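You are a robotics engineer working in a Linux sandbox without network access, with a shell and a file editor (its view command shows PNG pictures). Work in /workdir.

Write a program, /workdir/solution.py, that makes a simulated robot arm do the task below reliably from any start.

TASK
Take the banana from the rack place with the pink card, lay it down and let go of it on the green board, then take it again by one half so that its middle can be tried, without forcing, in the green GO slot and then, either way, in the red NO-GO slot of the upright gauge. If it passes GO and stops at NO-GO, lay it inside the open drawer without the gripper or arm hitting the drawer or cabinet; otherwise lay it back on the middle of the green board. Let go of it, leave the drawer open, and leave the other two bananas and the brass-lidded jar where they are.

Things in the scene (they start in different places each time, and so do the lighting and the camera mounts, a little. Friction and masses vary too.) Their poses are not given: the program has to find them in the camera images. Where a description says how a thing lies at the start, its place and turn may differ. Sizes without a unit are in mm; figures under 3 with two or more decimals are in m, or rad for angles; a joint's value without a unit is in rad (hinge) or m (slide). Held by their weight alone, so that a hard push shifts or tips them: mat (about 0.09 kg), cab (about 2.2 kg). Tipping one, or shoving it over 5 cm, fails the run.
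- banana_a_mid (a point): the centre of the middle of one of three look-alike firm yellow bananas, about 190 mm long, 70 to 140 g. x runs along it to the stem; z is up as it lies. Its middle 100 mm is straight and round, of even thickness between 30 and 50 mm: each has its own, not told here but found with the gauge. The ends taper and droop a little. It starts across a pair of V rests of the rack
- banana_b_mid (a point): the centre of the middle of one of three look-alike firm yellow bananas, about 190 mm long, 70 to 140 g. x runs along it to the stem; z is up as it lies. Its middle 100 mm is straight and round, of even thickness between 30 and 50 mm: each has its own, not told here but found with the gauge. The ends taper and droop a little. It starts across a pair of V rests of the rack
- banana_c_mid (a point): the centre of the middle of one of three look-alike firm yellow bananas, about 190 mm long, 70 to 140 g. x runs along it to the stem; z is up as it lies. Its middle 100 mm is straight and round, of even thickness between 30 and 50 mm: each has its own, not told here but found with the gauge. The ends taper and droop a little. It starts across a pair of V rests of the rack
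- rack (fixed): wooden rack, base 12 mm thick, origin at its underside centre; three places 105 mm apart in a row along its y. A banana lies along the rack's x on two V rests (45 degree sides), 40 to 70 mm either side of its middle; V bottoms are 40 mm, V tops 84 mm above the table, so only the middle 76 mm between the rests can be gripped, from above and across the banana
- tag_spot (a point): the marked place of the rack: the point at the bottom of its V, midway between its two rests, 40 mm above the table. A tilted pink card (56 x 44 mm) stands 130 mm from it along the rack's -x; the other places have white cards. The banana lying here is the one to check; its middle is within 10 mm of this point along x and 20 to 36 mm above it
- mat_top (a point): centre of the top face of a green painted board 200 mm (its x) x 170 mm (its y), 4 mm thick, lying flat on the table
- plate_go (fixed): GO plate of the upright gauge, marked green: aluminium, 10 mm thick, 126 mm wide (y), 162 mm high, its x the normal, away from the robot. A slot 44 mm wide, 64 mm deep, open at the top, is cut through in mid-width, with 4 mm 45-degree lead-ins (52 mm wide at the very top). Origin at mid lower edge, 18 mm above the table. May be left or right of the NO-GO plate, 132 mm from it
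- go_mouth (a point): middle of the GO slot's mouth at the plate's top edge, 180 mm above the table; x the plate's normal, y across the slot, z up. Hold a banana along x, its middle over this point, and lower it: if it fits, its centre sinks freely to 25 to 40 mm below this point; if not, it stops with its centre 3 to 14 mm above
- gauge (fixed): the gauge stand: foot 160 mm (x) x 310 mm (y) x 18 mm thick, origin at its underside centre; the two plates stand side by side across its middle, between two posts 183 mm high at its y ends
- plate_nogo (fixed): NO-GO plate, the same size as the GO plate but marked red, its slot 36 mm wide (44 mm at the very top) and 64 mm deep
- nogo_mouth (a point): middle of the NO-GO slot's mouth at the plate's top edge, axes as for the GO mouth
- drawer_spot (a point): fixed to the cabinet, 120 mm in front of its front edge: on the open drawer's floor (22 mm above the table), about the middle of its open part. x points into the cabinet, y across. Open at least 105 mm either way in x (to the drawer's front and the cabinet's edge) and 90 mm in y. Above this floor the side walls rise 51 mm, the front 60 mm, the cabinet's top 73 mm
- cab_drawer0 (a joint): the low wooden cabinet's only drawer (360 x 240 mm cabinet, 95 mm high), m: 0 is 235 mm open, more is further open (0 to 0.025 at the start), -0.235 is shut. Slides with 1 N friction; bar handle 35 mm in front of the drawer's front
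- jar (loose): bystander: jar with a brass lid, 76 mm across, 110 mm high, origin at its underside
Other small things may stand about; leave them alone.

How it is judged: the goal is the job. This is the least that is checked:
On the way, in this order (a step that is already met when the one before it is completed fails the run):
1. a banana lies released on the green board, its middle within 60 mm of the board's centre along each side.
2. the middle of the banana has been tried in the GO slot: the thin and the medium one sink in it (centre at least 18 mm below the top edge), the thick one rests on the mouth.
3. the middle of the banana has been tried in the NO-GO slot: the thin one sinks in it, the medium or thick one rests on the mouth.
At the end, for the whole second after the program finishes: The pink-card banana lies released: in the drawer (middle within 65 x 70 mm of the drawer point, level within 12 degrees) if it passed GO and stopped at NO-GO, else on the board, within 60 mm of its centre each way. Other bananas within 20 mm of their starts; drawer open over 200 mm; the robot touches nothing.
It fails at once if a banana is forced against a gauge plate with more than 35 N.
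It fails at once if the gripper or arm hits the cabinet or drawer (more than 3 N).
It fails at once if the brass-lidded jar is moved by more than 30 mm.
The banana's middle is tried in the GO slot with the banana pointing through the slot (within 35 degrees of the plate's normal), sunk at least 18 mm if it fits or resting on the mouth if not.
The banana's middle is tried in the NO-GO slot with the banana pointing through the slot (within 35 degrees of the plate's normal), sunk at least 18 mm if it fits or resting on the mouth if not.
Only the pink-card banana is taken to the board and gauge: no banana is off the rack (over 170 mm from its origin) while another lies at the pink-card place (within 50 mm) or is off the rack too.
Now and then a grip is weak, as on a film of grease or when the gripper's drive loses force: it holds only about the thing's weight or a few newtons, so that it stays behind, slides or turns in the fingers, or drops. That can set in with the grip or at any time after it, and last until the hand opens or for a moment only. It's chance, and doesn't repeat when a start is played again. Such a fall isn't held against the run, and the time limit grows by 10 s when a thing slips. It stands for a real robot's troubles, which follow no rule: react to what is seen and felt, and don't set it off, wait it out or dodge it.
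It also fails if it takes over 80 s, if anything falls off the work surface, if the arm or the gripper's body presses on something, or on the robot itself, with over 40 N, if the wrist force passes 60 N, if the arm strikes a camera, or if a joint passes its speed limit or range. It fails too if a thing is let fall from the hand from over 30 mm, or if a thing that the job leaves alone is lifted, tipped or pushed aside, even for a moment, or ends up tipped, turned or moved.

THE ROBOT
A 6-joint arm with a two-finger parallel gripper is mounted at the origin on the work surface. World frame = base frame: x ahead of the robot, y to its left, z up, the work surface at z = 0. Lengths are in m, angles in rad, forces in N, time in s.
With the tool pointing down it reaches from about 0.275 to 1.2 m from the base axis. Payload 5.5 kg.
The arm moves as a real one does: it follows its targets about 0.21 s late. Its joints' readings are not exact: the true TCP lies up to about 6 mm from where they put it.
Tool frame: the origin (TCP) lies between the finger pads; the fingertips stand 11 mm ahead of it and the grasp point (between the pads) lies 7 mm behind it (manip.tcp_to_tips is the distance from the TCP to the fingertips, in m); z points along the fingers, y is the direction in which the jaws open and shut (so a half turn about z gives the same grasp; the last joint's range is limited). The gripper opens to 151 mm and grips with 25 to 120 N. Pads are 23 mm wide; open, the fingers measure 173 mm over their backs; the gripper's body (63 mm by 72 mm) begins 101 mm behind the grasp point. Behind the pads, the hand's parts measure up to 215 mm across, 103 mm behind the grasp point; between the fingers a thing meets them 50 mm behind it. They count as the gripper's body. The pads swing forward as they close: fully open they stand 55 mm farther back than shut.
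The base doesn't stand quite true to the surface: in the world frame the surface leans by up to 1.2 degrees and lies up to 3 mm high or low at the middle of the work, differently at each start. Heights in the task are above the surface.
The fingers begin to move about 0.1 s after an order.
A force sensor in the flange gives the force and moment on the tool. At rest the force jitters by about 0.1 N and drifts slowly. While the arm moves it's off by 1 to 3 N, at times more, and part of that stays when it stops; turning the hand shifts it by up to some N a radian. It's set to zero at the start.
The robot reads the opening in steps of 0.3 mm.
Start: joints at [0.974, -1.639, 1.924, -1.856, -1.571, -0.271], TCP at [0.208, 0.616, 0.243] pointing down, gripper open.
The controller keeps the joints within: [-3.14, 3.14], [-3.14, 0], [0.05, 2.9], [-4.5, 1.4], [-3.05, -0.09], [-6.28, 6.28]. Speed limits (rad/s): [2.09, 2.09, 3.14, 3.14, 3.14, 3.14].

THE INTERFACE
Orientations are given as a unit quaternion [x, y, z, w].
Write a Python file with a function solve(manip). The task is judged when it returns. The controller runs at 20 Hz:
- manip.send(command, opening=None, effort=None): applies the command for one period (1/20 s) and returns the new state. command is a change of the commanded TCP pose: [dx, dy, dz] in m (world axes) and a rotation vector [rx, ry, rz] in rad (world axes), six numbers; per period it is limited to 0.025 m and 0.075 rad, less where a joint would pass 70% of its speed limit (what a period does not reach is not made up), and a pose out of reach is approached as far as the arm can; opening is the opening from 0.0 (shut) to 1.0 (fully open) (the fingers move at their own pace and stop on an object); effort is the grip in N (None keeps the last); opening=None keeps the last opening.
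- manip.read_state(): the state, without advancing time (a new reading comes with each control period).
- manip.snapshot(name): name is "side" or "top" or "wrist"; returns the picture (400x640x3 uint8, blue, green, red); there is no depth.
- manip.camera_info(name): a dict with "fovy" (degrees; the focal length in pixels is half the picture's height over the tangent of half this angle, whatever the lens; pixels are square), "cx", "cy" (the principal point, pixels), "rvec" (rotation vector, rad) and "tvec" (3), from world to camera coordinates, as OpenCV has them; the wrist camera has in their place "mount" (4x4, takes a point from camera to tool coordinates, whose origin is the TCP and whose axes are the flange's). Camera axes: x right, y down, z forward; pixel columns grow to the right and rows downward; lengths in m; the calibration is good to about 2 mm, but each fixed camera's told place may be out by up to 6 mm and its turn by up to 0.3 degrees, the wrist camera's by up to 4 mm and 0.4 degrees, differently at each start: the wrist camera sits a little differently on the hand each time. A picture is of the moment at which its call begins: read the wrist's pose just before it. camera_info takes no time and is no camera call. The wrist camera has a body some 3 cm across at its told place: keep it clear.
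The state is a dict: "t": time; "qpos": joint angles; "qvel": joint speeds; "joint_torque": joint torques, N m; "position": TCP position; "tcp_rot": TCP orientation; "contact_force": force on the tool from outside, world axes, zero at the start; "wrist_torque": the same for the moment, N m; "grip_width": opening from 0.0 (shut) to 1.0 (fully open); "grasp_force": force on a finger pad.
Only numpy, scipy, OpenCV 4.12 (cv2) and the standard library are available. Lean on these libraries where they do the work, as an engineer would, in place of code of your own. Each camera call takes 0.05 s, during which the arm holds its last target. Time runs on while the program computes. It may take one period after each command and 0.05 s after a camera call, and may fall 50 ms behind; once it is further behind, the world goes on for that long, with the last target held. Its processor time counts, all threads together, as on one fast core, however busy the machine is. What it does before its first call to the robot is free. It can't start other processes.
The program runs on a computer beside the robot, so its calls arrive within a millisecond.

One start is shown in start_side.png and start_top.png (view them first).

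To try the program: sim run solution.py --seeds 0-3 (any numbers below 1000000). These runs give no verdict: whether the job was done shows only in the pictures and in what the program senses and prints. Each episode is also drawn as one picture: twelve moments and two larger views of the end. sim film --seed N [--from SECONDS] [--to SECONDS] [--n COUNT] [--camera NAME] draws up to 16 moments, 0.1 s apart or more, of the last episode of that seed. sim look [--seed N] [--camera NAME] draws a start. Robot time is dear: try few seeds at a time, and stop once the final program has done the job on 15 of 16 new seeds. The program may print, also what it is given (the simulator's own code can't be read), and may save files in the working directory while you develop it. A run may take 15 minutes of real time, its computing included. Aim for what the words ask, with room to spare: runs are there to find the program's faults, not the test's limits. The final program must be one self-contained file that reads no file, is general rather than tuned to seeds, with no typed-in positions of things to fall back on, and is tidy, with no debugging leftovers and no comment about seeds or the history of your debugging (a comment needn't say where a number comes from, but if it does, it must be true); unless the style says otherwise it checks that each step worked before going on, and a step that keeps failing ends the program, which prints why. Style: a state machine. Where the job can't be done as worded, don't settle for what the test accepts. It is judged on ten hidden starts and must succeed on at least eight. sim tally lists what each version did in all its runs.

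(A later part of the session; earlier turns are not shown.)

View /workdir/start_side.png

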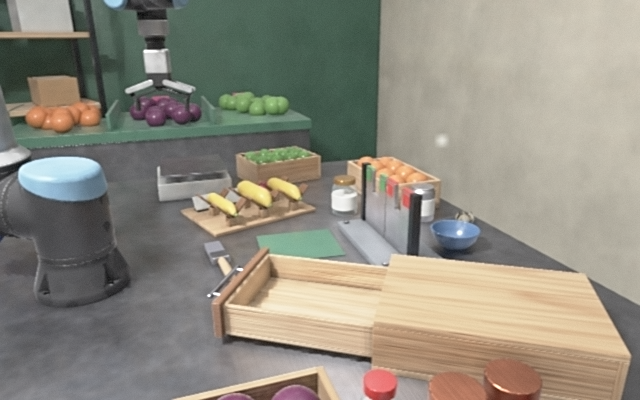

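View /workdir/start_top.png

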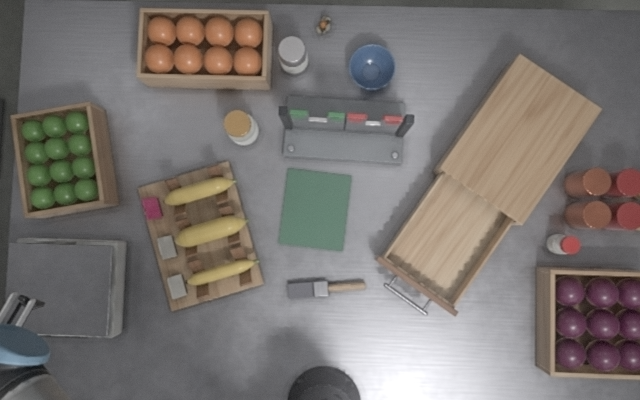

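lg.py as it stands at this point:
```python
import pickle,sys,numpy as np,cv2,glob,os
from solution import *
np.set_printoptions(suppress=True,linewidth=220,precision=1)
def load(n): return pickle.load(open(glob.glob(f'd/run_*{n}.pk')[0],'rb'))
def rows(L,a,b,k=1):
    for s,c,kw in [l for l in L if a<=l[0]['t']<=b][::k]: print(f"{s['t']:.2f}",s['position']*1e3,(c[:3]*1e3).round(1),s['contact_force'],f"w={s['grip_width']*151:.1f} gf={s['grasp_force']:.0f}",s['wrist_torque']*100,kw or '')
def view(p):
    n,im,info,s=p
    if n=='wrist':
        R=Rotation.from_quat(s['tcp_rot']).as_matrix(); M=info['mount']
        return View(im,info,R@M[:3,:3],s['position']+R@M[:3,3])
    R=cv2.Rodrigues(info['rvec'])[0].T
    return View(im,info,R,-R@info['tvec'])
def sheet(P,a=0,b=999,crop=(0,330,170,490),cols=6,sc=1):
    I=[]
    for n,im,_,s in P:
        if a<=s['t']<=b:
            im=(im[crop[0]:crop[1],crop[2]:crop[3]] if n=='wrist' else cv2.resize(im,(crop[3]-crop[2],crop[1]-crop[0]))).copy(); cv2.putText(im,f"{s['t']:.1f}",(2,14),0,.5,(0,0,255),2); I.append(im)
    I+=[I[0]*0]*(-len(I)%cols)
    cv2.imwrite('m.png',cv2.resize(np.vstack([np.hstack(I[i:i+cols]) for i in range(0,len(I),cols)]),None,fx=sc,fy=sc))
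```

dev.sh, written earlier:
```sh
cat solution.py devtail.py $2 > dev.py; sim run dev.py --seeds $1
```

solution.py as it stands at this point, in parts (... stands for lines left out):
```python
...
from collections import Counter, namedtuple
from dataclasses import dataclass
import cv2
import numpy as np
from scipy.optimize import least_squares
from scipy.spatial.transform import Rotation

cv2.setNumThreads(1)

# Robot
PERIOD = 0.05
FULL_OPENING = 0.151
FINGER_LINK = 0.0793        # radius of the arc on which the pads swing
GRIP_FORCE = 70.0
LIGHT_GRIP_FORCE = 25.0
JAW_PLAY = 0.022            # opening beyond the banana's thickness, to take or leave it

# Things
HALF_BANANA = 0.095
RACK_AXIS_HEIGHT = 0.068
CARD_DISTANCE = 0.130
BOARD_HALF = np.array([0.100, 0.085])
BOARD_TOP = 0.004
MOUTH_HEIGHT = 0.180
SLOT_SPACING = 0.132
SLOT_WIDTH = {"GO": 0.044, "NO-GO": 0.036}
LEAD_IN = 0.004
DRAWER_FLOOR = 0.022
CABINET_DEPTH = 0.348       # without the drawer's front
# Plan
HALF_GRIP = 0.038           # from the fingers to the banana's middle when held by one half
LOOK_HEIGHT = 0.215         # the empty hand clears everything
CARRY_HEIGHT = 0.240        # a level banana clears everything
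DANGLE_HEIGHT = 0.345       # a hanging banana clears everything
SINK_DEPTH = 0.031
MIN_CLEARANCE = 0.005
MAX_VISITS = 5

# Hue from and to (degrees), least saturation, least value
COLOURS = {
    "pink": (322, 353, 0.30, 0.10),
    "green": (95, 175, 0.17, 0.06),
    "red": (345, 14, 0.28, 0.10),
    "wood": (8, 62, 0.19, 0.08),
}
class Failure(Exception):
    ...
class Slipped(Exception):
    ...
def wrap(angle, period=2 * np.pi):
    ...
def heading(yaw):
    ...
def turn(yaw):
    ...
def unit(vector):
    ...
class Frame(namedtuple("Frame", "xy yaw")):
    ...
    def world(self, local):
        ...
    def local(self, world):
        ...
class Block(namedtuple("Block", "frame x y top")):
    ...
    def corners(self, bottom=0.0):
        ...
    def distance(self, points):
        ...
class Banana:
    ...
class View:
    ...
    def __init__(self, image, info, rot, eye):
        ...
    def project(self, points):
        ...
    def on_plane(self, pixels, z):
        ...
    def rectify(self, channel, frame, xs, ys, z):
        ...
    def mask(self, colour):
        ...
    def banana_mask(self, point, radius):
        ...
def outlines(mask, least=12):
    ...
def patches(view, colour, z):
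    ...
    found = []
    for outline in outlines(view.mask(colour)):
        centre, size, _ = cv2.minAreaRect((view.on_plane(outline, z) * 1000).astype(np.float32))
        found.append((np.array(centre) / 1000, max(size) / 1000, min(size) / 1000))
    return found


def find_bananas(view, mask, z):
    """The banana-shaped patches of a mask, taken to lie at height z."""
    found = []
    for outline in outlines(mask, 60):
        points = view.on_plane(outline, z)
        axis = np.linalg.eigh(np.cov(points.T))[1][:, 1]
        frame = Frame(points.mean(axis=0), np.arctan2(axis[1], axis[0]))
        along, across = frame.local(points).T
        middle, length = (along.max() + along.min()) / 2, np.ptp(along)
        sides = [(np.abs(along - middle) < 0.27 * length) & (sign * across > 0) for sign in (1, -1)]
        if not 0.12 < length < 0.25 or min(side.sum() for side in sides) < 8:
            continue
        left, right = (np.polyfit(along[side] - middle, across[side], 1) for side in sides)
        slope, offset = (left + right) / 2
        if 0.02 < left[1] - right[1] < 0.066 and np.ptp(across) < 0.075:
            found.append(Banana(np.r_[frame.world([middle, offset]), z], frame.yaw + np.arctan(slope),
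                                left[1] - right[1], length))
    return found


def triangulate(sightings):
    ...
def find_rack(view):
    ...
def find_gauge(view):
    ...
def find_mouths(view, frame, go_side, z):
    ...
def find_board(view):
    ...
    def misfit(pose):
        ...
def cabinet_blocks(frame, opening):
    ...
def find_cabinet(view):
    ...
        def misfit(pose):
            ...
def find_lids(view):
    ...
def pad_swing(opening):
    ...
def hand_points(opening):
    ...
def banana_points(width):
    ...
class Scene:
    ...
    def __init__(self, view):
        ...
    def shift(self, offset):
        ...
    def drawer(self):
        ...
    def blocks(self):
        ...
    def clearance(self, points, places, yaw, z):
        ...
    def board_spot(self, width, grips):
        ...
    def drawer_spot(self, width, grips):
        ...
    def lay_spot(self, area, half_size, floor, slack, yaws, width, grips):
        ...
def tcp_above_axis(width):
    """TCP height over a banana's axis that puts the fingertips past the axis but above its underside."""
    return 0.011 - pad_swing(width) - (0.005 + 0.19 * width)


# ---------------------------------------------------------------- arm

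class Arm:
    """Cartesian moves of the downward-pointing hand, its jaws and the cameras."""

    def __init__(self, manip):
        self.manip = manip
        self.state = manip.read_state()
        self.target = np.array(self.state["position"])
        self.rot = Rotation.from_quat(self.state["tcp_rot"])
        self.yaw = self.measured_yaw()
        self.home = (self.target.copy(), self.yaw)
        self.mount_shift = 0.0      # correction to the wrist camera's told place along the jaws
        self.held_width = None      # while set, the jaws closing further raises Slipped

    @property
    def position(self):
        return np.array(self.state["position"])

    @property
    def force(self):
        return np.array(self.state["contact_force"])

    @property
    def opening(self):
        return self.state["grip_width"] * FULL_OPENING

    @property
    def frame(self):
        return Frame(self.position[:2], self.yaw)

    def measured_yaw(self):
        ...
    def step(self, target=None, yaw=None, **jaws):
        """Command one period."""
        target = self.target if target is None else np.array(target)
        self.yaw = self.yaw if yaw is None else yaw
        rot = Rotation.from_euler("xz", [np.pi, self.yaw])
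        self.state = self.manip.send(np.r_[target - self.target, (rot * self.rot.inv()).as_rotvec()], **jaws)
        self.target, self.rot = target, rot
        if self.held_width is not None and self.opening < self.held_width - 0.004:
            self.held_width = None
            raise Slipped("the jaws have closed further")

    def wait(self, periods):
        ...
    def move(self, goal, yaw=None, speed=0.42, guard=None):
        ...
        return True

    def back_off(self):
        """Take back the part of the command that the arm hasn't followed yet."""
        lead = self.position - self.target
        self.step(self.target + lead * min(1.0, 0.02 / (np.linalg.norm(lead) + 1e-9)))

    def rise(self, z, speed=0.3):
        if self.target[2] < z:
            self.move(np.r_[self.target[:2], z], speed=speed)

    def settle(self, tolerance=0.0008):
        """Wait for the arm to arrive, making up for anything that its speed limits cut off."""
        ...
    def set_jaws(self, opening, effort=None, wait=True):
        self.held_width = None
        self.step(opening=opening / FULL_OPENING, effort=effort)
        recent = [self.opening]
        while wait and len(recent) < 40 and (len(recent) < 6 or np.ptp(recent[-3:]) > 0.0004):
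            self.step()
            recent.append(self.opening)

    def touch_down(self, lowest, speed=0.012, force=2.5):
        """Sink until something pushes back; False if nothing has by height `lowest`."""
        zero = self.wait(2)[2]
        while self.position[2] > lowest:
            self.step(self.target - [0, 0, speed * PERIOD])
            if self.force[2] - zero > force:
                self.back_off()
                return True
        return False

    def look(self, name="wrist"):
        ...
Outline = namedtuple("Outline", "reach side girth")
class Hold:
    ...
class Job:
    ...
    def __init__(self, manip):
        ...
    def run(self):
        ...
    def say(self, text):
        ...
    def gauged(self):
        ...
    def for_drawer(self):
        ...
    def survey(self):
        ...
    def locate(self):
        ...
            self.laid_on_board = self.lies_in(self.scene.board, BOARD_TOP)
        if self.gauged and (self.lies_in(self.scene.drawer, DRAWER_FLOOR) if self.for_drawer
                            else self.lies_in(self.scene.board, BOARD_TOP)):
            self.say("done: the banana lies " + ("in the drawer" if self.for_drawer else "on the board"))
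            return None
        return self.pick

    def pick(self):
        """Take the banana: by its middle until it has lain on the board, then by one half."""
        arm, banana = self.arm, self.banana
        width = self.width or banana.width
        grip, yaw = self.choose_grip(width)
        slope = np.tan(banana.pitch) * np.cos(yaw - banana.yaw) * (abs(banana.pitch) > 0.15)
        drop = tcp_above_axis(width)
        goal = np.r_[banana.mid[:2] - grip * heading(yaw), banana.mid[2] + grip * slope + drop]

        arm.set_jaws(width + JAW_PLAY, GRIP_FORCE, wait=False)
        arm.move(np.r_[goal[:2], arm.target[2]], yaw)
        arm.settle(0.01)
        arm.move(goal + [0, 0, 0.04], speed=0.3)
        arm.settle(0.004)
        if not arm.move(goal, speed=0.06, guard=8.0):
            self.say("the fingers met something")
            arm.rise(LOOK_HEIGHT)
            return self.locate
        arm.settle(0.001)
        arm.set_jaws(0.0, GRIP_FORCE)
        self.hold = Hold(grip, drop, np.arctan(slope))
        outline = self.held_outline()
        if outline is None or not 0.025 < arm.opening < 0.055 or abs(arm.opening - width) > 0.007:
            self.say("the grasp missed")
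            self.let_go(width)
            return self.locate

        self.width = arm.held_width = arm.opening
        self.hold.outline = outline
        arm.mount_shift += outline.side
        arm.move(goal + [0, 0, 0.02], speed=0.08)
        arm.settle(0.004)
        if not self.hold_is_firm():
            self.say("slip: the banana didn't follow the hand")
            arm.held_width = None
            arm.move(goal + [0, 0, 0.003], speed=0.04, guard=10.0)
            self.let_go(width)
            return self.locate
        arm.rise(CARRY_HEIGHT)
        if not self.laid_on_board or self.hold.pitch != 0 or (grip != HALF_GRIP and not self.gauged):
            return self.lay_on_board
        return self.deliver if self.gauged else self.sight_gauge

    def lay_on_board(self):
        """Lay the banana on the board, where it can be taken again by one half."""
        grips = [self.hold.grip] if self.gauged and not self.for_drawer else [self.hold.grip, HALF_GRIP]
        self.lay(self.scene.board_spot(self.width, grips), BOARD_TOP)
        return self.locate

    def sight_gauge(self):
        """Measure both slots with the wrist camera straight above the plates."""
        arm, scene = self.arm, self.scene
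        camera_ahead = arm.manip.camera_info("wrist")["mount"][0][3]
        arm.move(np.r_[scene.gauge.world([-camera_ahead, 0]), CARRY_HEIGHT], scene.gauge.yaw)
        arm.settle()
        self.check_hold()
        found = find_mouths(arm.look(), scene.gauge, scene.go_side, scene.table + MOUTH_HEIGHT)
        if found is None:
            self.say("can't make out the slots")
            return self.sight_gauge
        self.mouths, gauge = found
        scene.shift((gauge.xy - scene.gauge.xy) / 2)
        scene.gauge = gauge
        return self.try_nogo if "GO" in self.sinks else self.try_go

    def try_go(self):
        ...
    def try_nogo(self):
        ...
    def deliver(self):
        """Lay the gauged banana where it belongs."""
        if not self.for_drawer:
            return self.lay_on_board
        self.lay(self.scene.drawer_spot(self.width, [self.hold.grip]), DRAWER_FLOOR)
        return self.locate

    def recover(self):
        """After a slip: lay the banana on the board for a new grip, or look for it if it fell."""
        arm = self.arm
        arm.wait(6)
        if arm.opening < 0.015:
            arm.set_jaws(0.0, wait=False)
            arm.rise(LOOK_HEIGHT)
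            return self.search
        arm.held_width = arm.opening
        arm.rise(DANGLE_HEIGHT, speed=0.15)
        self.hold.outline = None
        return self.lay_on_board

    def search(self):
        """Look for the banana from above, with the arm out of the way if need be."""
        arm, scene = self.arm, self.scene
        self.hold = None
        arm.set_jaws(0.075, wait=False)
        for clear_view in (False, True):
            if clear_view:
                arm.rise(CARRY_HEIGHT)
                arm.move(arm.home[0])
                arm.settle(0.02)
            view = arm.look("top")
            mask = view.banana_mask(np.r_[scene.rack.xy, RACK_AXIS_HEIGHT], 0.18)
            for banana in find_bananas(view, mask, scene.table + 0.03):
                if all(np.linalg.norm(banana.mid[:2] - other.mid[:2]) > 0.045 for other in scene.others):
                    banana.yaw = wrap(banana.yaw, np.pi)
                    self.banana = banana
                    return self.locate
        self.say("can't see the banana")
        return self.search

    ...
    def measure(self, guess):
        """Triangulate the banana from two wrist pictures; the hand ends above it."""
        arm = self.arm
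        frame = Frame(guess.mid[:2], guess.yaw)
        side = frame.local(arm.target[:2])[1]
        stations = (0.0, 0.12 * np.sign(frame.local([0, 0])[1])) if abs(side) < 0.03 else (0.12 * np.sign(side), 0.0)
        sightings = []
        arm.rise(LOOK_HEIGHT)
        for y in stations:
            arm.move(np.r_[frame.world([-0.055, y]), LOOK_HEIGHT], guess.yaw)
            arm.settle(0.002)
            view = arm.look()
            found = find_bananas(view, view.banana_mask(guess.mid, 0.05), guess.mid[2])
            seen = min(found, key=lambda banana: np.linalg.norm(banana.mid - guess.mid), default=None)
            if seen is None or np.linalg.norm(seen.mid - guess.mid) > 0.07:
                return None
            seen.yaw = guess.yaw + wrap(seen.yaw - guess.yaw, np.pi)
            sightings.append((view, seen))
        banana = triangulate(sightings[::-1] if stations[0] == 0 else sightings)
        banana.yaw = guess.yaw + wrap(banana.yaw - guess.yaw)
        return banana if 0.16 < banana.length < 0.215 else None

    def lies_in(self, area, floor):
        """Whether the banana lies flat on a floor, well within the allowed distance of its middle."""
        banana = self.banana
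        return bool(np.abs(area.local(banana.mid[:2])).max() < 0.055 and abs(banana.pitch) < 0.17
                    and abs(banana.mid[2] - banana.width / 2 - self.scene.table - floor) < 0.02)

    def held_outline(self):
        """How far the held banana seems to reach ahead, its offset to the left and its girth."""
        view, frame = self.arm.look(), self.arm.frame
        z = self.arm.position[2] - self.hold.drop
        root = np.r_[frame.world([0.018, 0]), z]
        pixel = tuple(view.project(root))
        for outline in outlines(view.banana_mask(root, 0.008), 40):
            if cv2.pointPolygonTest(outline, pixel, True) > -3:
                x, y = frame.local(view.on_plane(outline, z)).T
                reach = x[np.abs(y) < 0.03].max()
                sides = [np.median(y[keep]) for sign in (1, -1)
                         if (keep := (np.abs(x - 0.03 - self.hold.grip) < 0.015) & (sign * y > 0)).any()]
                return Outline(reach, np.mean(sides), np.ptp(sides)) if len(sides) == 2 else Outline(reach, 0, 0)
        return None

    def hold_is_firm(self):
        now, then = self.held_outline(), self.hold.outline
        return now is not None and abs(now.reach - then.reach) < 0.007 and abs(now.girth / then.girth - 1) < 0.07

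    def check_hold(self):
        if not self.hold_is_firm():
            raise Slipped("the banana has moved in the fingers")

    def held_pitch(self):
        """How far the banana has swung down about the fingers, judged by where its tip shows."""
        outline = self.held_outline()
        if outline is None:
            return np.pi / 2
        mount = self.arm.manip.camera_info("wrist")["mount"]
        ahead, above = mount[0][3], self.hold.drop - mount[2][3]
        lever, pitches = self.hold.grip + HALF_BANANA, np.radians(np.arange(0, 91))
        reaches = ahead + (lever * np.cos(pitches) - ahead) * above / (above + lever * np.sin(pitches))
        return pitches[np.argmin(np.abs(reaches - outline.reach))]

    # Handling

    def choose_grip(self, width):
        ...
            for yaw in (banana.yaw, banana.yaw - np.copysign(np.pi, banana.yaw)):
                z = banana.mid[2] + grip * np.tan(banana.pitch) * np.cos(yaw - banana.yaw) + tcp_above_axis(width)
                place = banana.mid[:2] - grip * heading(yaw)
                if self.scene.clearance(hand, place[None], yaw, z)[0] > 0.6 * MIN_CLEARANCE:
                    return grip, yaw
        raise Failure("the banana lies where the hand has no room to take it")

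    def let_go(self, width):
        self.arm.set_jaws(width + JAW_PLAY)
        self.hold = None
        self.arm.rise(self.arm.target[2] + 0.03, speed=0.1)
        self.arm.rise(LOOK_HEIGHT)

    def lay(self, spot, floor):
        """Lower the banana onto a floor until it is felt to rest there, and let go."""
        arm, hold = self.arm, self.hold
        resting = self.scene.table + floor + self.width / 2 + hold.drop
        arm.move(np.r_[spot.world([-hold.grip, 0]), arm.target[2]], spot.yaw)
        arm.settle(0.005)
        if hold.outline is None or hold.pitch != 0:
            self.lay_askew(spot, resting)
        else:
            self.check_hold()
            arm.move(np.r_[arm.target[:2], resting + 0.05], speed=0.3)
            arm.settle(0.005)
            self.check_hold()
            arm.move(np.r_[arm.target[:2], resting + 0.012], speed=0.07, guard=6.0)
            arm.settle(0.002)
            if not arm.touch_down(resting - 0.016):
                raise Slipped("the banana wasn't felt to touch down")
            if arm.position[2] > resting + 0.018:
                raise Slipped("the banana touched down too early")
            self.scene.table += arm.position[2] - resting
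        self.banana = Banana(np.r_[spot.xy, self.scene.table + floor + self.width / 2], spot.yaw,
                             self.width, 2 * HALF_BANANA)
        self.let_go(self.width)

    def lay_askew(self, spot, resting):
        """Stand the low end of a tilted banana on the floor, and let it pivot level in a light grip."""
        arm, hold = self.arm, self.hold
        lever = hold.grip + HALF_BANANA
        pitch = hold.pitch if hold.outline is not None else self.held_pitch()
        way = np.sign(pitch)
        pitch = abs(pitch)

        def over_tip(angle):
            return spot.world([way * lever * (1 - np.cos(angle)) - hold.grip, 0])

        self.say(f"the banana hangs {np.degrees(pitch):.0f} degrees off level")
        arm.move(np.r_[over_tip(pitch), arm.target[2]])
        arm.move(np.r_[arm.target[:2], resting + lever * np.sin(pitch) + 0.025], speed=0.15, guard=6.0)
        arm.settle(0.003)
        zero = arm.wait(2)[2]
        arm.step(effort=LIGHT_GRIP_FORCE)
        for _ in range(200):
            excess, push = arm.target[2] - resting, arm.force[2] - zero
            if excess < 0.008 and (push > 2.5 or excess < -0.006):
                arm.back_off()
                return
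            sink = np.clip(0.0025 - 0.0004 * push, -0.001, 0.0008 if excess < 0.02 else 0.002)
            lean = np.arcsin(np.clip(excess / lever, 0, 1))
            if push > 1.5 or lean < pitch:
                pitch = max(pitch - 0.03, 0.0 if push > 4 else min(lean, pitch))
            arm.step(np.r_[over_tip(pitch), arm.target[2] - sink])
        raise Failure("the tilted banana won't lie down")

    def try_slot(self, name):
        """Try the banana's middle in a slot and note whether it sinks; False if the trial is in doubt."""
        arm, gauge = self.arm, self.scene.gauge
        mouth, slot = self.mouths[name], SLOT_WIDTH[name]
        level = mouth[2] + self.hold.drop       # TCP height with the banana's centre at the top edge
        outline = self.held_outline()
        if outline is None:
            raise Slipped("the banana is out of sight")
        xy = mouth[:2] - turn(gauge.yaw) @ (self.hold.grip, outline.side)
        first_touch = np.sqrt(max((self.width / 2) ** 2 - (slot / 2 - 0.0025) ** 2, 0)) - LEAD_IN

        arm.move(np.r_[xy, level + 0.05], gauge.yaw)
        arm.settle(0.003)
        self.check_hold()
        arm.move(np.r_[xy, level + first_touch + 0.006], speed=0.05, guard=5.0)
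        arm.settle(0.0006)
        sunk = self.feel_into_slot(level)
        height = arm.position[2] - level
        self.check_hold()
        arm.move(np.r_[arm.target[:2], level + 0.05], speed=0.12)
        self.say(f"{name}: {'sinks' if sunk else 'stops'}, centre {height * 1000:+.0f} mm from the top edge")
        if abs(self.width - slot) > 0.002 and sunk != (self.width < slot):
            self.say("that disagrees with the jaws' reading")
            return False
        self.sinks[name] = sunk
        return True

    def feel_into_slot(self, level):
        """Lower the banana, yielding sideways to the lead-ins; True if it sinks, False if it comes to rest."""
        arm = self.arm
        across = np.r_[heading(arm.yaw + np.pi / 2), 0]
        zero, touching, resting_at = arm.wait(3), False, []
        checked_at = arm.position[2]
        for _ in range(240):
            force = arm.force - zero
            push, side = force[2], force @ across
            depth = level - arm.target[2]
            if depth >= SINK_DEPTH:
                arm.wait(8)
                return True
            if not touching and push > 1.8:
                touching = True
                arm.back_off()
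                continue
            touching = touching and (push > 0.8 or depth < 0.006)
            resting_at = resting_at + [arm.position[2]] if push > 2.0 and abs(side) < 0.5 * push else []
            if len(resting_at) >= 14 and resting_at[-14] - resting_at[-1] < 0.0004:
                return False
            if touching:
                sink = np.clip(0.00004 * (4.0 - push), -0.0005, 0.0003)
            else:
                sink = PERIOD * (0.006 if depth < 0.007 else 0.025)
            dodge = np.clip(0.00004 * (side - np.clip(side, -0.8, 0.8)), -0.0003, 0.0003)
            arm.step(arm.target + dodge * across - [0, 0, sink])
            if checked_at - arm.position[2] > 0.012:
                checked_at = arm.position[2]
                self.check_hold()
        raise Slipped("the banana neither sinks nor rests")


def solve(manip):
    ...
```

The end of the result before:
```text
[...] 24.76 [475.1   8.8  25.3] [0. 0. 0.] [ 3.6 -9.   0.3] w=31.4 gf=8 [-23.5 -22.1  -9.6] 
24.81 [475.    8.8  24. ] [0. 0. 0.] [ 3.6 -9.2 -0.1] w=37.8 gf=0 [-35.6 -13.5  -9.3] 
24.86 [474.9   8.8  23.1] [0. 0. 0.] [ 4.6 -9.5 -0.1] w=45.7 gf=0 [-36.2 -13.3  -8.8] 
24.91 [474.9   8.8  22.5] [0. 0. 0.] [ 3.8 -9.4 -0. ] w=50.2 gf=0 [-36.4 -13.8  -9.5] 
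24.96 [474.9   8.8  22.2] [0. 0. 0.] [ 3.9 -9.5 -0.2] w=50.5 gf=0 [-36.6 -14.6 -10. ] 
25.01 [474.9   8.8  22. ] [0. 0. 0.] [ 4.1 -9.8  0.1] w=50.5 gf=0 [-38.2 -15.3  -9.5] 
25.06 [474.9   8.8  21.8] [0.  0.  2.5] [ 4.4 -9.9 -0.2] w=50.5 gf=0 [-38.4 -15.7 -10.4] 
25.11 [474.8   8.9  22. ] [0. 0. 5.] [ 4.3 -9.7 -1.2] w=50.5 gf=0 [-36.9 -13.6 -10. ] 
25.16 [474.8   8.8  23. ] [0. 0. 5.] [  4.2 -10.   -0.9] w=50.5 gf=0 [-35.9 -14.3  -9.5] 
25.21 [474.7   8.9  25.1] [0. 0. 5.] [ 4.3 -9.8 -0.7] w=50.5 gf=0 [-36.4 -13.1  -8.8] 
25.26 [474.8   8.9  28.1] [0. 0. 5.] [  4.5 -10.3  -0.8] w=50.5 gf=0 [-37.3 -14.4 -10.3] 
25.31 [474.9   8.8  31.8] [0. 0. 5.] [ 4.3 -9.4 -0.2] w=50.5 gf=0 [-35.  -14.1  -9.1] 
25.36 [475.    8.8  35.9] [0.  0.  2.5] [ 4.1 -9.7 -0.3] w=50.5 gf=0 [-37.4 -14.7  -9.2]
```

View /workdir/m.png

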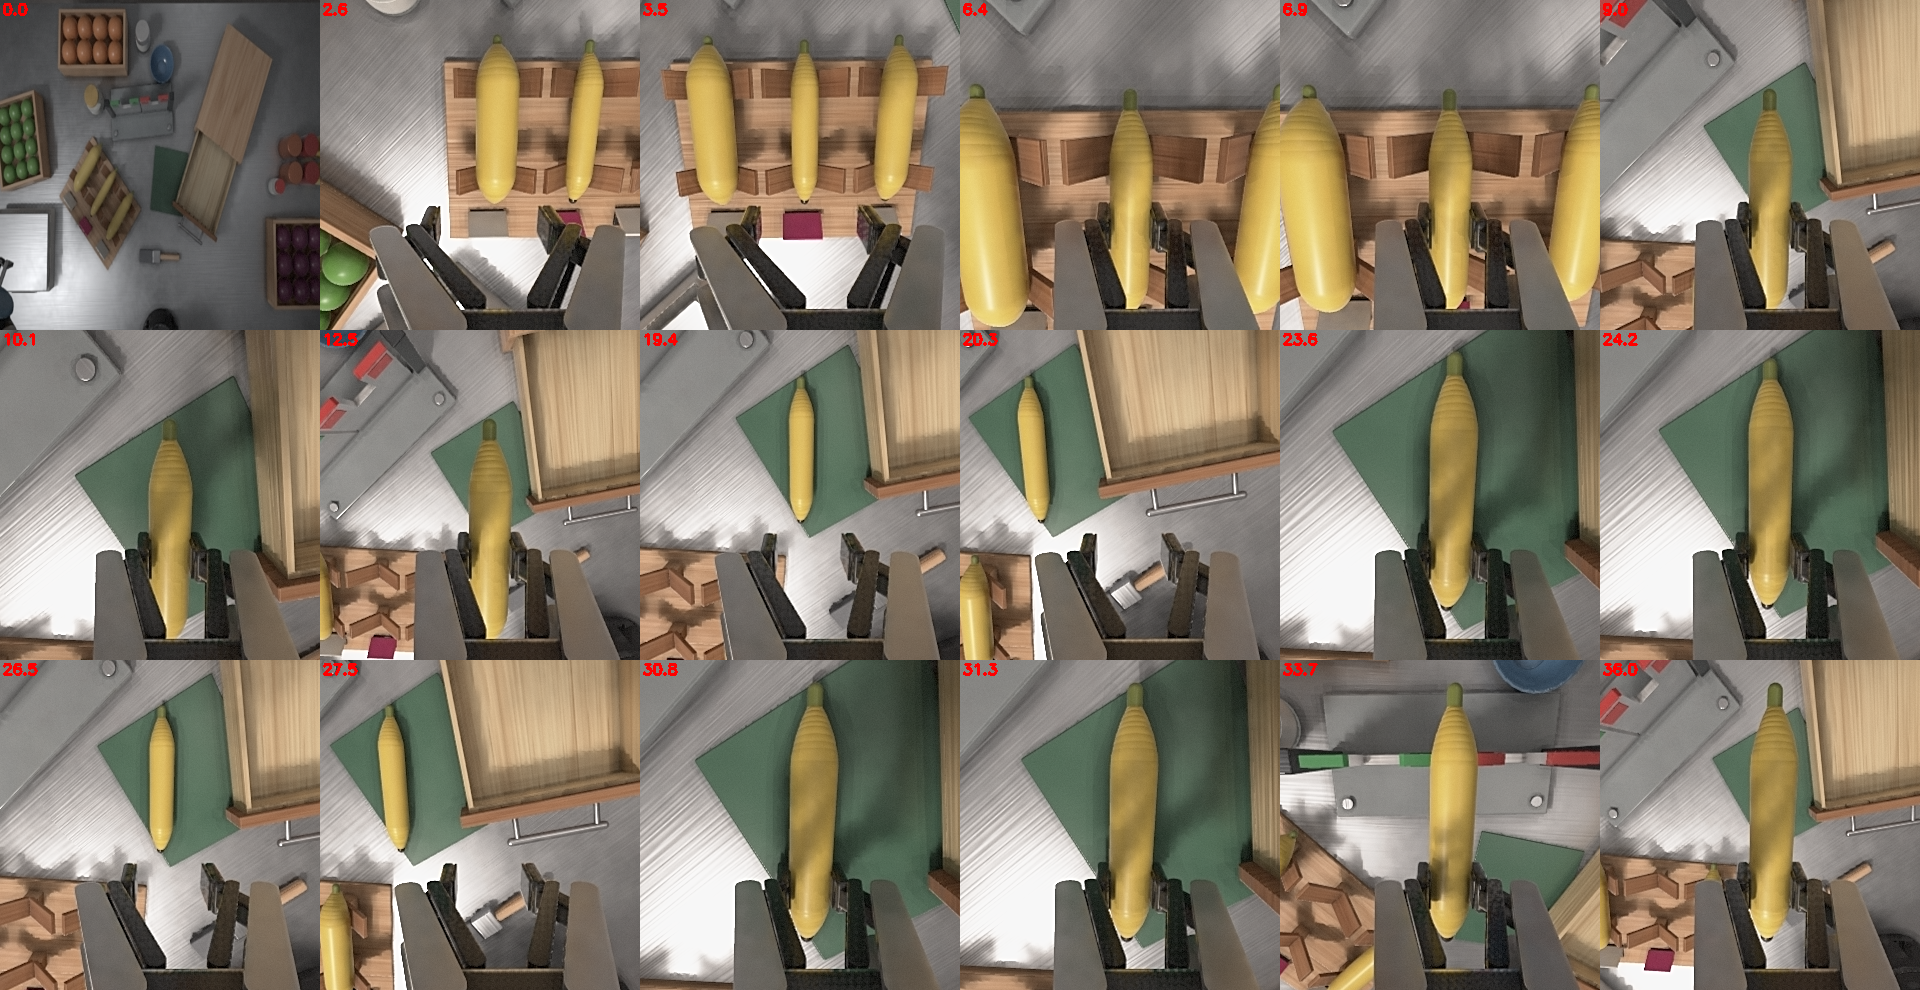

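```bash
cd /workdir; python3 - <<'E'
s=open('solution.py').read()
s=s.replace('''def find_bananas(view, mask, z):''','''def flanks(view, frame, x, z, rough):
    """Where a banana's two edges lie across a frame at x, given roughly; brightness is sharper than colour."""
    edges = []
    for edge in rough:
        ys = edge + np.arange(-0.005, 0.005, 0.0001)
        profile = view.rectify(view.bgr, frame, x + np.linspace(-0.012, 0.012, 13), ys, z).mean(axis=0)
        steep = np.linalg.norm(profile[10:] - profile[:-10], axis=1)
        steep *= np.exp(-0.5 * ((ys[5:-5] - edge) / 0.004) ** 2)
        edges.append(ys[5 + np.argmax(steep)])
    return np.array(edges)


def sharpen(view, banana):
    """A banana's line and width refined from its edges."""
    frame, z = Frame(banana.mid[:2], banana.yaw), banana.mid[2]
    xs = np.linspace(-0.04, 0.04, 5)
    edges = np.array([flanks(view, frame, x, z, (banana.width / 2, -banana.width / 2)) for x in xs])
    slope, offset = np.polyfit(xs, edges.mean(axis=1), 1)
    return Banana(np.r_[frame.world([0, offset]), z], banana.yaw + np.arctan(slope),
                  np.median(edges[:, 0] - edges[:, 1]), banana.length)


def find_bananas(view, mask, z):''')
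open('solution.py','w').write(s)
E
cat > t6.py <<'E'
from lg import *
L,P=load('031028')
def at(t): return min(P,key=lambda p:abs(p[3]['t']-t))
for ts,g in (((2.6,3.5),[.455,.275,.068]),((19.4,20.3),[.505,-.015,.026]),((26.5,27.5),[.505,-.015,.026]),((42.4,43.2),[.505,-.015,.026])):
    g=np.array(g);A=[];B=[]
    for t in ts:
        v=view(at(t)); b=min(find_bananas(v,v.banana_mask(g,.05),g[2]),key=lambda b:np.linalg.norm(b.mid-g)); b.yaw=wrap(b.yaw,np.pi); A.append((v,b)); B.append((v,sharpen(v,b)))
        f=Frame(b.mid[:2],b.yaw); print(np.array([flanks(v,f,x,g[2],(b.width/2,-b.width/2)) for x in np.linspace(-.04,.04,5)]).T.ravel()*1e3)
    for X in (A,B):
        b=triangulate(X if ts[0]<3 else X[::-1]); print(b.mid*1e3,round(b.width*1e3,1),np.degrees([b.yaw,b.pitch]))
for t in (6.4,6.9,9,10.1,12.5,23.6,24.2,30.8,31.3,33.7,36,46.6,47.2,49.5):
    p=at(t);v=view(p);s=p[3]; x=Rotation.from_quat(s['tcp_rot']).apply([1,0,0]); f=Frame(s['position'][:2],np.arctan2(x[1],x[0]))
    e=np.array([flanks(v,f,x,s['position'][2]+.0006,(.016,-.016)) for x in (.03,.05,.075)])*1e3
    print(t,e.mean(1),np.ptp(e,axis=1))
E
python3 t6.py
```

```text
[ 16.5  16.9  16.9  17.2  16.  -16.4 -16.7 -16.2 -15.6 -16. ]
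[ 15.6  15.5  15.3  13.9  15.9 -15.7 -16.  -15.4 -15.1 -14.8]
[455.7 275.6  69.6] 29.8 [-42.5   0.7]
[455.4 275.6  68.6] 30.7 [-42.2   0.5]
[ 15.9  15.8  15.8  16.7  16.5 -16.  -15.7 -16.4 -16.1 -15.8]
[ 16.9  16.6  16.7  16.7  16.6 -16.3 -16.3 -16.5 -16.5 -16.3]
[504.3 -15.4  19.2] 35.9 [-37.9  -0.6]
[504.8 -15.7  19.5] 32.6 [-37.7   0.7]
[ 15.9  15.8  15.8  15.7  15.6 -15.8 -15.7 -16.2 -15.9 -15.6]
[ 16.8  16.7  16.7  16.8  16.6 -16.2 -16.2 -16.4 -16.5 -16.5]
[506.  -13.8  18.7] 35.8 [-37.9  -0.4]
[506.1 -13.9  19.5] 32.1 [-38.   -0.1]
[ 16.   15.6  15.8  16.2  15.7 -15.9 -15.9 -15.9 -15.9 -15.7]
[ 16.9  16.8  16.8  16.9  16.7 -16.4 -16.5 -16.5 -16.5 -16.4]
[504.2 -17.3  18.6] 35.7 [-39.8  -0.2]
[504.3 -17.4  19.2] 32.3 [-39.7   0.2]
6.4 [-0.2  0.2 -1.2] [31.1 27.4 26.2]
6.9 [0.6 0.7 1. ] [31.2 30.5 33.1]
9 [0.3 1.  0.4] [29.9 30.5 23.9]
10.1 [0.4 0.4 0.7] [32.1 31.6 24.6]
12.5 [ 0.6  0.4 -1.7] [30.9 30.2 26.9]
23.6 [-0.4 -0.8 -1.2] [32.9 32.7 32.7]
24.2 [0.6 0.6 0.8] [31.5 31.2 30.7]
30.8 [-0.5 -0.9 -1.3] [32.9 32.9 32.8]
31.3 [-0.5 -0.9 -1.3] [33.1 32.9 32.8]
33.7 [-0.7 -0.8 -1.2] [32.4 32.6 32.6]
36 [-0.7 -1.5 -1. ] [32.5 31.8 32.8]
46.6 [-0.6 -1.  -1.3] [33.  33.  32.9]
47.2 [-0.5 -0.9 -1.3] [33.1 32.9 32.8]
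49.5 [-0.7 -0.8 -1.2] [32.4 32.6 32.6]
```

```bash
cd /workdir; python3 - <<'E'
s=open('solution.py').read()
def rep(a,b,n=1):
    global s
    assert s.count(a)==n,(a,s.count(a)); s=s.replace(a,b)
def between(a,b,new):
    global s
    i=s.index(a);j=s.index(b,i); s=s[:i]+new+s[j:]
rep("GRIP_FORCE = 70.0\n","PAD_GIVE = 0.00005          # the jaws read this much less per newton of grip\nGRIP_FORCE = 70.0\n")
rep("MAX_VISITS = 5","MAX_VISITS = 7")
rep('''        self.held_width = None      # while set, the jaws closing further raises Slipped
''','''        self.least_opening = 0.0    # Slipped is raised when the jaws close past this
        self.least_grip = 0.0       # or when the pads press with less than this
''')
rep('''        if self.held_width is not None and self.opening < self.held_width - 0.004:
            self.held_width = None
            raise Slipped("the jaws have closed further")
''','''        if self.least_opening and self.opening < self.least_opening:
            self.watch_grip(False)
            raise Slipped("the jaws have closed further")
        if self.least_grip and self.grip_force < self.least_grip:
            self.watch_grip(False)
            raise Slipped("the grip has lost its force")

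    def watch_grip(self, opening=True, force=False):
        self.least_opening = opening * (self.thickness - PAD_GIVE * GRIP_FORCE - 0.004)
        self.least_grip = force * GRIP_FORCE / 4
''')
rep('''    @property
    def frame(self):''','''    @property
    def grip_force(self):
        return self.state["grasp_force"]

    @property
    def thickness(self):
        """Of the thing between the pads."""
        return self.opening + PAD_GIVE * self.grip_force

    @property
    def left(self):
        return np.r_[heading(self.yaw + np.pi / 2), 0]

    @property
    def frame(self):''')
rep('''        self.held_width = None
        self.step(opening=opening''','''        self.watch_grip(False)
        self.step(opening=opening''')
rep('''    def touch_down(''','''    def grasp(self, width):
        """Close slowly on a thing of about this width, centring the hand on it by feel, then grip."""
        zero = self.wait(2)
        opening = width + 0.011
        self.set_jaws(opening, LIGHT_GRIP_FORCE, wait=False)
        self.wait(2)
        for _ in range(80):
            force = self.force - zero
            side = force @ self.left
            if abs(side) > 3.0:
                opening = self.opening
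                shift = np.copysign(max(0.35 * (opening - width), 0.0003), side)
                self.step(self.target + shift * self.left, opening=opening / FULL_OPENING)
                self.wait(4)
            elif self.grip_force > 8.0 or opening < width - 0.008:
                break
            else:
                opening -= 0.0007
                self.step(opening=opening / FULL_OPENING)
        self.set_jaws(0.0, GRIP_FORCE)

    def touch_down(''')
rep('''    def rise(self, z, speed=0.3):''','''    def move_to_height(self, z, **options):
        return self.move(np.r_[self.target[:2], z], **options)

    def rise(self, z, speed=0.3):''')
rep("            self.move(np.r_[self.target[:2], z], speed=speed)","            self.move_to_height(z, speed=speed)")
import re
s=re.sub(r"arm\.move\(np\.r_\[arm\.target\[:2\], ([^\]]*)\], ",r"arm.move_to_height(\1, ",s)

between("    def pick(self):","    def lay_on_board",'''    def pick(self):
        """Take the banana: by its middle until it has lain on the board, then by one half."""
        arm, banana, scene = self.arm, self.banana, self.scene
        width = self.width or banana.width
        grip, yaw = self.choose_grip(width)
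        slope = np.tan(banana.pitch) * np.cos(yaw - banana.yaw) * (abs(banana.pitch) > 0.15)
        hold = Hold(grip, tcp_above_axis(width), np.arctan(slope))
        z = banana.mid[2] + grip * slope + hold.drop

        arm.set_jaws(width + JAW_PLAY, wait=False)
        arm.move(np.r_[banana.mid[:2] - grip * heading(yaw), arm.target[2]], yaw)
        arm.settle(0.01)
        if self.lies_in(scene.board, BOARD_TOP):
            arrived = self.feel_board()
            z = scene.table + BOARD_TOP + width / 2 + hold.drop
            arm.move_to_height(z, speed=0.05)
        else:
            arrived = self.descend(z)
        if not arrived:
            self.say("the fingers didn't get down beside the banana")
            arm.rise(LOOK_HEIGHT)
            return self.locate

        arm.grasp(width)
        self.hold = hold
        hold.outline = self.held_outline()
        if hold.outline is None or abs(arm.thickness - width) > 0.006:
            self.say("the grasp missed")
            self.let_go(width)
            return self.locate

        arm.move_to_height(z + 0.02, speed=0.08)
        arm.settle(0.004)
        if arm.thickness < width - 0.006 or not self.hold_is_firm():
            self.say("slip: the banana didn't follow the hand")
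            if arm.thickness > width - 0.006:
                arm.touch_down(z + 0.003, speed=0.02, force=5.0)
            self.let_go(width)
            return self.locate
        self.width = arm.thickness
        arm.mount_shift += self.held_outline().side
        arm.watch_grip(force=True)
        return self.carry_on

    def carry_on(self):
        """Lift the firmly held banana clear and choose where it goes next."""
        self.arm.rise(CARRY_HEIGHT)
        if not self.laid_on_board or self.hold.pitch or (self.hold.grip != HALF_GRIP and not self.gauged):
            return self.lay_on_board
        return self.deliver if self.gauged else self.sight_gauge

''')
between("    def recover(self):","    def search(self):",'''    def recover(self):
        """After a slip: look for the banana if it fell, else lay it on the board for a new grip."""
        arm, scene = self.arm, self.scene
        arm.watch_grip(False)
        arm.wait(4)
        if arm.opening < 0.012:
            self.let_go(self.width)
            return self.search
        if self.hold.outline is not None and self.hold_is_firm():
            self.say("the banana still sits as it did")
            arm.watch_grip(force=True)
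            return self.carry_on
        self.hold.outline = None
        arm.watch_grip()
        if scene.gauge.local(arm.position[:2])[0] > -0.16:
            arm.rise(DANGLE_HEIGHT, speed=0.2)
        elif np.abs(scene.board.local(arm.position[:2])).max() > 0.08:
            arm.rise(CARRY_HEIGHT + 0.02, speed=0.2)
        else:
            arm.rise(LOOK_HEIGHT - 0.03, speed=0.2)
        return self.lay_on_board

''')
rep("            sightings.append((view, seen))","            sightings.append((view, sharpen(view, seen)))")
between("    def held_outline(self):","    def held_pitch",'''    def held_outline(self):
        """How far the held banana seems to reach ahead, its offset to the left and its girth."""
        view, frame = self.arm.look(), self.arm.frame
        z = self.arm.position[2] - self.hold.drop
        root = np.r_[frame.world([0.018, 0]), z]
        for outline in outlines(view.banana_mask(root, 0.008), 40):
            if cv2.pointPolygonTest(outline, tuple(view.project(root)), True) > -3:
                x, y = frame.local(view.on_plane(outline, z)).T
                rough = self.arm.thickness * np.array([0.5, -0.5])
                edges = np.array([flanks(view, frame, at, z, rough)
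                                  for at in np.linspace(0.028, self.hold.grip + 0.036, 5)])
                return Outline(x[np.abs(y) < 0.025].max(initial=0.0), np.median(edges[:3].mean(axis=1)),
                               np.median(edges[2:, 0] - edges[2:, 1]))
        return None

    def hold_is_firm(self, girth=None):
        """Whether the grip has its force and the banana's tip shows where it did when taken.

        A tip pivoting upward hardly moves in the picture, but the banana then looks thicker than `girth`.
        """
        now = self.held_outline()
        return (self.arm.grip_force > GRIP_FORCE / 2 and now is not None
                and abs(now.reach - self.hold.outline.reach) < 0.004
                and (girth is None or now.girth < 1.06 * girth))

    def check_hold(self, girth=None):
        if not self.hold_is_firm(girth):
            self.hold.outline = None
            raise Slipped("the banana has moved in the fingers")

''')
rep('''    def let_go(self, width):''','''    def descend(self, z):
        """Go down to a height, the last part slowly; False if something is in the way."""
        if self.arm.target[2] > z + 0.04:
            self.arm.move_to_height(z + 0.04, speed=0.3)
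            self.arm.settle(0.006)
        arrived = self.arm.move_to_height(z, speed=0.06, guard=6.0)
        self.arm.wait(5)
        return arrived

    def feel_board(self):
        """Find the board's height with the open fingertips."""
        arm = self.arm
        tips = 0.011 - pad_swing(self.width + JAW_PLAY)
        expected = self.scene.table + BOARD_TOP + tips
        if not (self.descend(expected + 0.008) and arm.touch_down(expected - 0.015, speed=0.01)):
            return False
        self.scene.table += arm.position[2] - expected
        return True

    def let_go(self, width):''')
between("            self.check_hold()\n            arm.move_to_height(resting + 0.05","            self.scene.table += arm.position[2] - resting",'''            self.check_hold()
            arrived = self.descend(resting + 0.012)
            self.check_hold()
            if not (arrived and arm.touch_down(resting - 0.016, speed=0.01)):
                hold.outline = None
                raise Slipped("the banana didn't touch down where it should")
''')
rep("hold.outline is None or hold.pitch != 0","hold.outline is None or hold.pitch")
rep('''        arm.step(effort=LIGHT_GRIP_FORCE)''','''        arm.watch_grip()
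        arm.step(effort=LIGHT_GRIP_FORCE)''')
between("        outline = self.held_outline()\n        if outline is None:\n            raise Slipped(\"the banana is out","        self.say(f\"{name}:",'''        first_touch = np.sqrt(max((self.width / 2) ** 2 - (slot / 2 - 0.002) ** 2, 0)) - LEAD_IN

        arm.move(np.r_[mouth[:2] - self.hold.grip * heading(gauge.yaw), level + 0.05], gauge.yaw)
        arm.settle(0.003)
        self.check_hold()
        outline = self.held_outline()
        arm.move(np.r_[arm.target[:2] - outline.side * arm.left[:2], level + first_touch + 0.007],
                 speed=0.06, guard=5.0)
        arm.settle(0.0006)
        sunk = self.feel_into_slot(level, outline.girth)
        height = arm.position[2] - level
        self.check_hold(outline.girth)
        arm.move_to_height(level + 0.05, speed=0.12)
''')
rep("def feel_into_slot(self, level):","def feel_into_slot(self, level, girth):")
rep("        across = np.r_[heading(arm.yaw + np.pi / 2), 0]\n","")
rep("force @ across","force @ arm.left")
rep("dodge * across","dodge * arm.left")
rep('''                self.check_hold()
        raise Slipped("the banana neither''','''                self.check_hold(girth)
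        raise Slipped("the banana neither''')
open('solution.py','w').write(s)
E
sed -i "s/ mouths {/ table {mm(s.scene.table)} mouths {/" devtail.py
sh dev.sh 0-2
```

```text
seed 0: ran (47.52 s, 0.12 s of it while the program computed)
  peaks (forces smoothed over 0.04 s; joint_speed as a share of its limit): {'wrist_N': 21.7, 'joint_speed': 0.4}
  printed:
      0.0 s  survey
      0.2 s  locate
      3.5 s      measure [455.2 275.7  68.5] d=[0.3 0.7 0.5] w,l=[ 30.8 181.5] yaw,pitch=[-42.  -0.] table=0.0
      3.5 s  pick
      8.0 s      held_outline [92.7 -0.2 28.6] w=28.1 gf=69
      8.5 s      held_outline [92.7  0.3 31.6] w=28.1 gf=71
      8.6 s      held_outline [92.7  0.3 31.6] w=28.1 gf=71
      8.6 s  carry_on
      9.4 s  lay_on_board
     10.6 s  slip: the grip has lost its force
     10.6 s  recover
     10.8 s      held_outline [93.3  0.2 31.4] w=27.2 gf=76
     10.8 s  the banana still sits as it did
     10.8 s  carry_on
     10.8 s  lay_on_board
     10.9 s      held_outline [93.3  0.2 31.4] w=27.2 gf=76
     12.9 s      held_outline [93.3  0.1 31.8] w=27.2 gf=76
     15.9 s  locate
     17.5 s      measure [505.2  -1.3  19.6] d=[-1.1  1.1 -8. ] w,l=[ 32.6 186.3] yaw,pitch=[-23.3  -1. ] table=7.9
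     17.5 s  pick
     23.4 s      held_outline [131.6  -0.2  32.1] w=28.1 gf=70
     24.0 s      held_outline [131.6  -0.2  32.1] w=27.8 gf=71
     24.0 s      held_outline [131.6  -0.2  32.1] w=27.8 gf=71
     24.0 s  carry_on
     25.0 s  sight_gauge
     26.2 s      held_outline [1.322e+02 1.000e-01 3.180e+01] w=27.8 gf=71
     26.2 s  try_go
     27.0 s      held_outline [132.1   0.2  32.2] w=27.8 gf=71
     27.0 s      held_outline [132.1   0.2  32.2] w=27.8 gf=71
     30.3 s      held_outline [1.322e+02 1.000e-01 3.210e+01] w=27.8 gf=71
     30.9 s      held_outline [1.321e+02 1.000e-01 3.210e+01] w=27.8 gf=71
     31.6 s      feel_into_slot [657.1 154.5 151.6] table 4.1 mouths ['[695.1 157.4 185.3]', '[704.7  25.7 185.3]']
     31.6 s      held_outline [132.1  -0.6  32.2] w=27.8 gf=71
     32.4 s  GO: sinks, centre -32 mm from the top edge
     32.4 s  try_nogo
     33.3 s      held_outline [131.6   0.2  32.2] w=27.8 gf=71
     33.4 s      held_outline [131.6   0.2  32.2] w=27.8 gf=71
     36.7 s      held_outline [1.316e+02 1.000e-01 3.220e+01] w=27.8 gf=71
     37.2 s      held_outline [131.6   0.5  32.2] w=27.8 gf=71
     37.9 s      feel_into_slot [666.7  22.8 151.6] table 4.1 mouths ['[695.1 157.4 185.3]', '[704.7  25.7 185.3]']
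     37.9 s      held_outline [131.6   0.5  32.2] w=27.8 gf=71
     38.7 s  NO-GO: sinks, centre -32 mm from the top edge
     38.7 s  deliver
     38.7 s  lay_on_board
     39.8 s      held_outline [132.1   0.7  31.6] w=27.8 gf=71
     41.8 s      held_outline [131.6   0.   32.1] w=27.8 gf=71
     44.8 s  locate
     46.1 s      measure [506.8  -2.9  19.2] d=[ 1.   0.3 -5.4] w,l=[ 32.7 186.7] yaw,pitch=[-23.4  -0.8] table=4.9
     46.1 s  done: the banana lies on the board
    d/run_225274369.pk
seed 1: ran (57.66 s, 0.11 s of it while the program computed)
  peaks (forces smoothed over 0.04 s; joint_speed as a share of its limit): {'wrist_N': 17.16, 'joint_speed': 0.57}
  printed:
      0.0 s  survey
      0.2 s  locate
      3.6 s      measure [471.2 277.3  78. ] d=[10.5 -2.6 10. ] w,l=[ 47.5 176.8] yaw,pitch=[-49.5  -1.9] table=0.0
      3.6 s  pick
      9.1 s      held_outline [92.6  3.8 47.8] w=45.1 gf=70
      9.6 s      held_outline [91.3  3.9 47.8] w=44.8 gf=72
      9.7 s      held_outline [91.3  3.9 47.8] w=44.8 gf=72
      9.7 s  carry_on
     10.4 s  lay_on_board
     11.8 s      held_outline [95.   0.  47.5] w=44.8 gf=72
     13.8 s      held_outline [95.  -0.1 48. ] w=44.8 gf=72
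     16.8 s  locate
     18.4 s      measure [431.4  -6.4  28.5] d=[ 1.1 -1.  -5. ] w,l=[ 48.9 181.6] yaw,pitch=[ 4.7 -0. ] table=5.3
     18.4 s  pick
     24.5 s      held_outline [130.5  -0.   48.2] w=48.1 gf=2
     25.0 s      held_outline [127.2   0.8  44.7] w=47.5 gf=2
     25.0 s  slip: the banana didn't follow the hand
     27.7 s  locate
     29.1 s      measure [431.8  -7.8  28.1] d=[ 0.4 -1.4 -0.4] w,l=[ 48.8 180.7] yaw,pitch=[ 5.2 -1. ] table=3.9
     29.1 s  pick
     34.9 s      held_outline [130.5   0.2  48.2] w=45.1 gf=71
     35.5 s      held_outline [131.    0.2  48.2] w=45.1 gf=72
     35.5 s      held_outline [131.    0.2  48.2] w=45.1 gf=72
     35.5 s  carry_on
     36.4 s  sight_gauge
     37.7 s      held_outline [131.6  -0.   47.8] w=45.1 gf=72
     37.8 s  try_go
     38.6 s      held_outline [129.9   0.   48.3] w=45.1 gf=72
     38.7 s      held_outline [130.5   0.   48.3] w=45.1 gf=72
     43.0 s      feel_into_slot [ 653.3 -115.4  178.4] table 3.9 mouths ['[ 691.2 -114.   179.3]', '[688.7  17.9 179.3]']
     43.0 s      held_outline [131.    0.   48.3] w=45.1 gf=73
     43.5 s  GO: stops, centre +6 mm from the top edge
     43.5 s  try_nogo
     44.5 s      held_outline [131.6  -0.   48.4] w=45.1 gf=72
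     44.5 s      held_outline [131.   -0.   48.4] w=45.1 gf=72
     48.2 s      feel_into_slot [650.8  17.5 185.1] table 3.9 mouths ['[ 691.2 -114.   179.3]', '[688.7  17.9 179.3]']
     48.2 s      held_outline [ 1.316e+02 -1.000e-01  4.830e+01] w=45.1 gf=73
     48.7 s  NO-GO: stops, centre +13 mm from the top edge
     48.7 s  deliver
     48.7 s  lay_on_board
     49.9 s      held_outline [131.    0.4  47.6] w=45.1 gf=72
     51.8 s      held_outline [131.    0.   48.2] w=45.1 gf=72
     54.9 s  locate
     56.3 s      measure [432.   -9.6  28.4] d=[ 1.1 -0.9 -4.2] w,l=[ 48.9 179.9] yaw,pitch=[4.9 1.1] table=4.3
     56.3 s  done: the banana lies on the board
    d/run_225304474.pk
seed 2: ran (12.37 s, 0.07 s of it while the program computed)
  peaks (forces smoothed over 0.04 s; joint_speed as a share of its limit): {'wrist_N': 2.15, 'joint_speed': 0.31}
  printed:
      0.0 s  survey
      0.2 s  locate
      3.8 s      measure None
      3.8 s  search
      3.9 s  locate
      5.2 s      measure None
      5.2 s  search
      5.3 s  locate
      6.3 s      measure None
      6.3 s  search
      6.4 s  locate
      7.5 s      measure None
      7.5 s  search
      7.6 s  locate
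      8.6 s      measure None
      8.6 s  search
      8.7 s  locate
      9.8 s      measure None
      9.8 s  search
      9.9 s  locate
     10.9 s      measure None
     10.9 s  search
    Stopped: step 'locate' keeps failing
    d/run_225221444.pk
seed 0 drawn, picture: /workdir/pics/film_16_0.png
seed 1 drawn, picture: /workdir/pics/film_16_1.png
seed 2 drawn, picture: /workdir/pics/film_16_2.png
3 run
```

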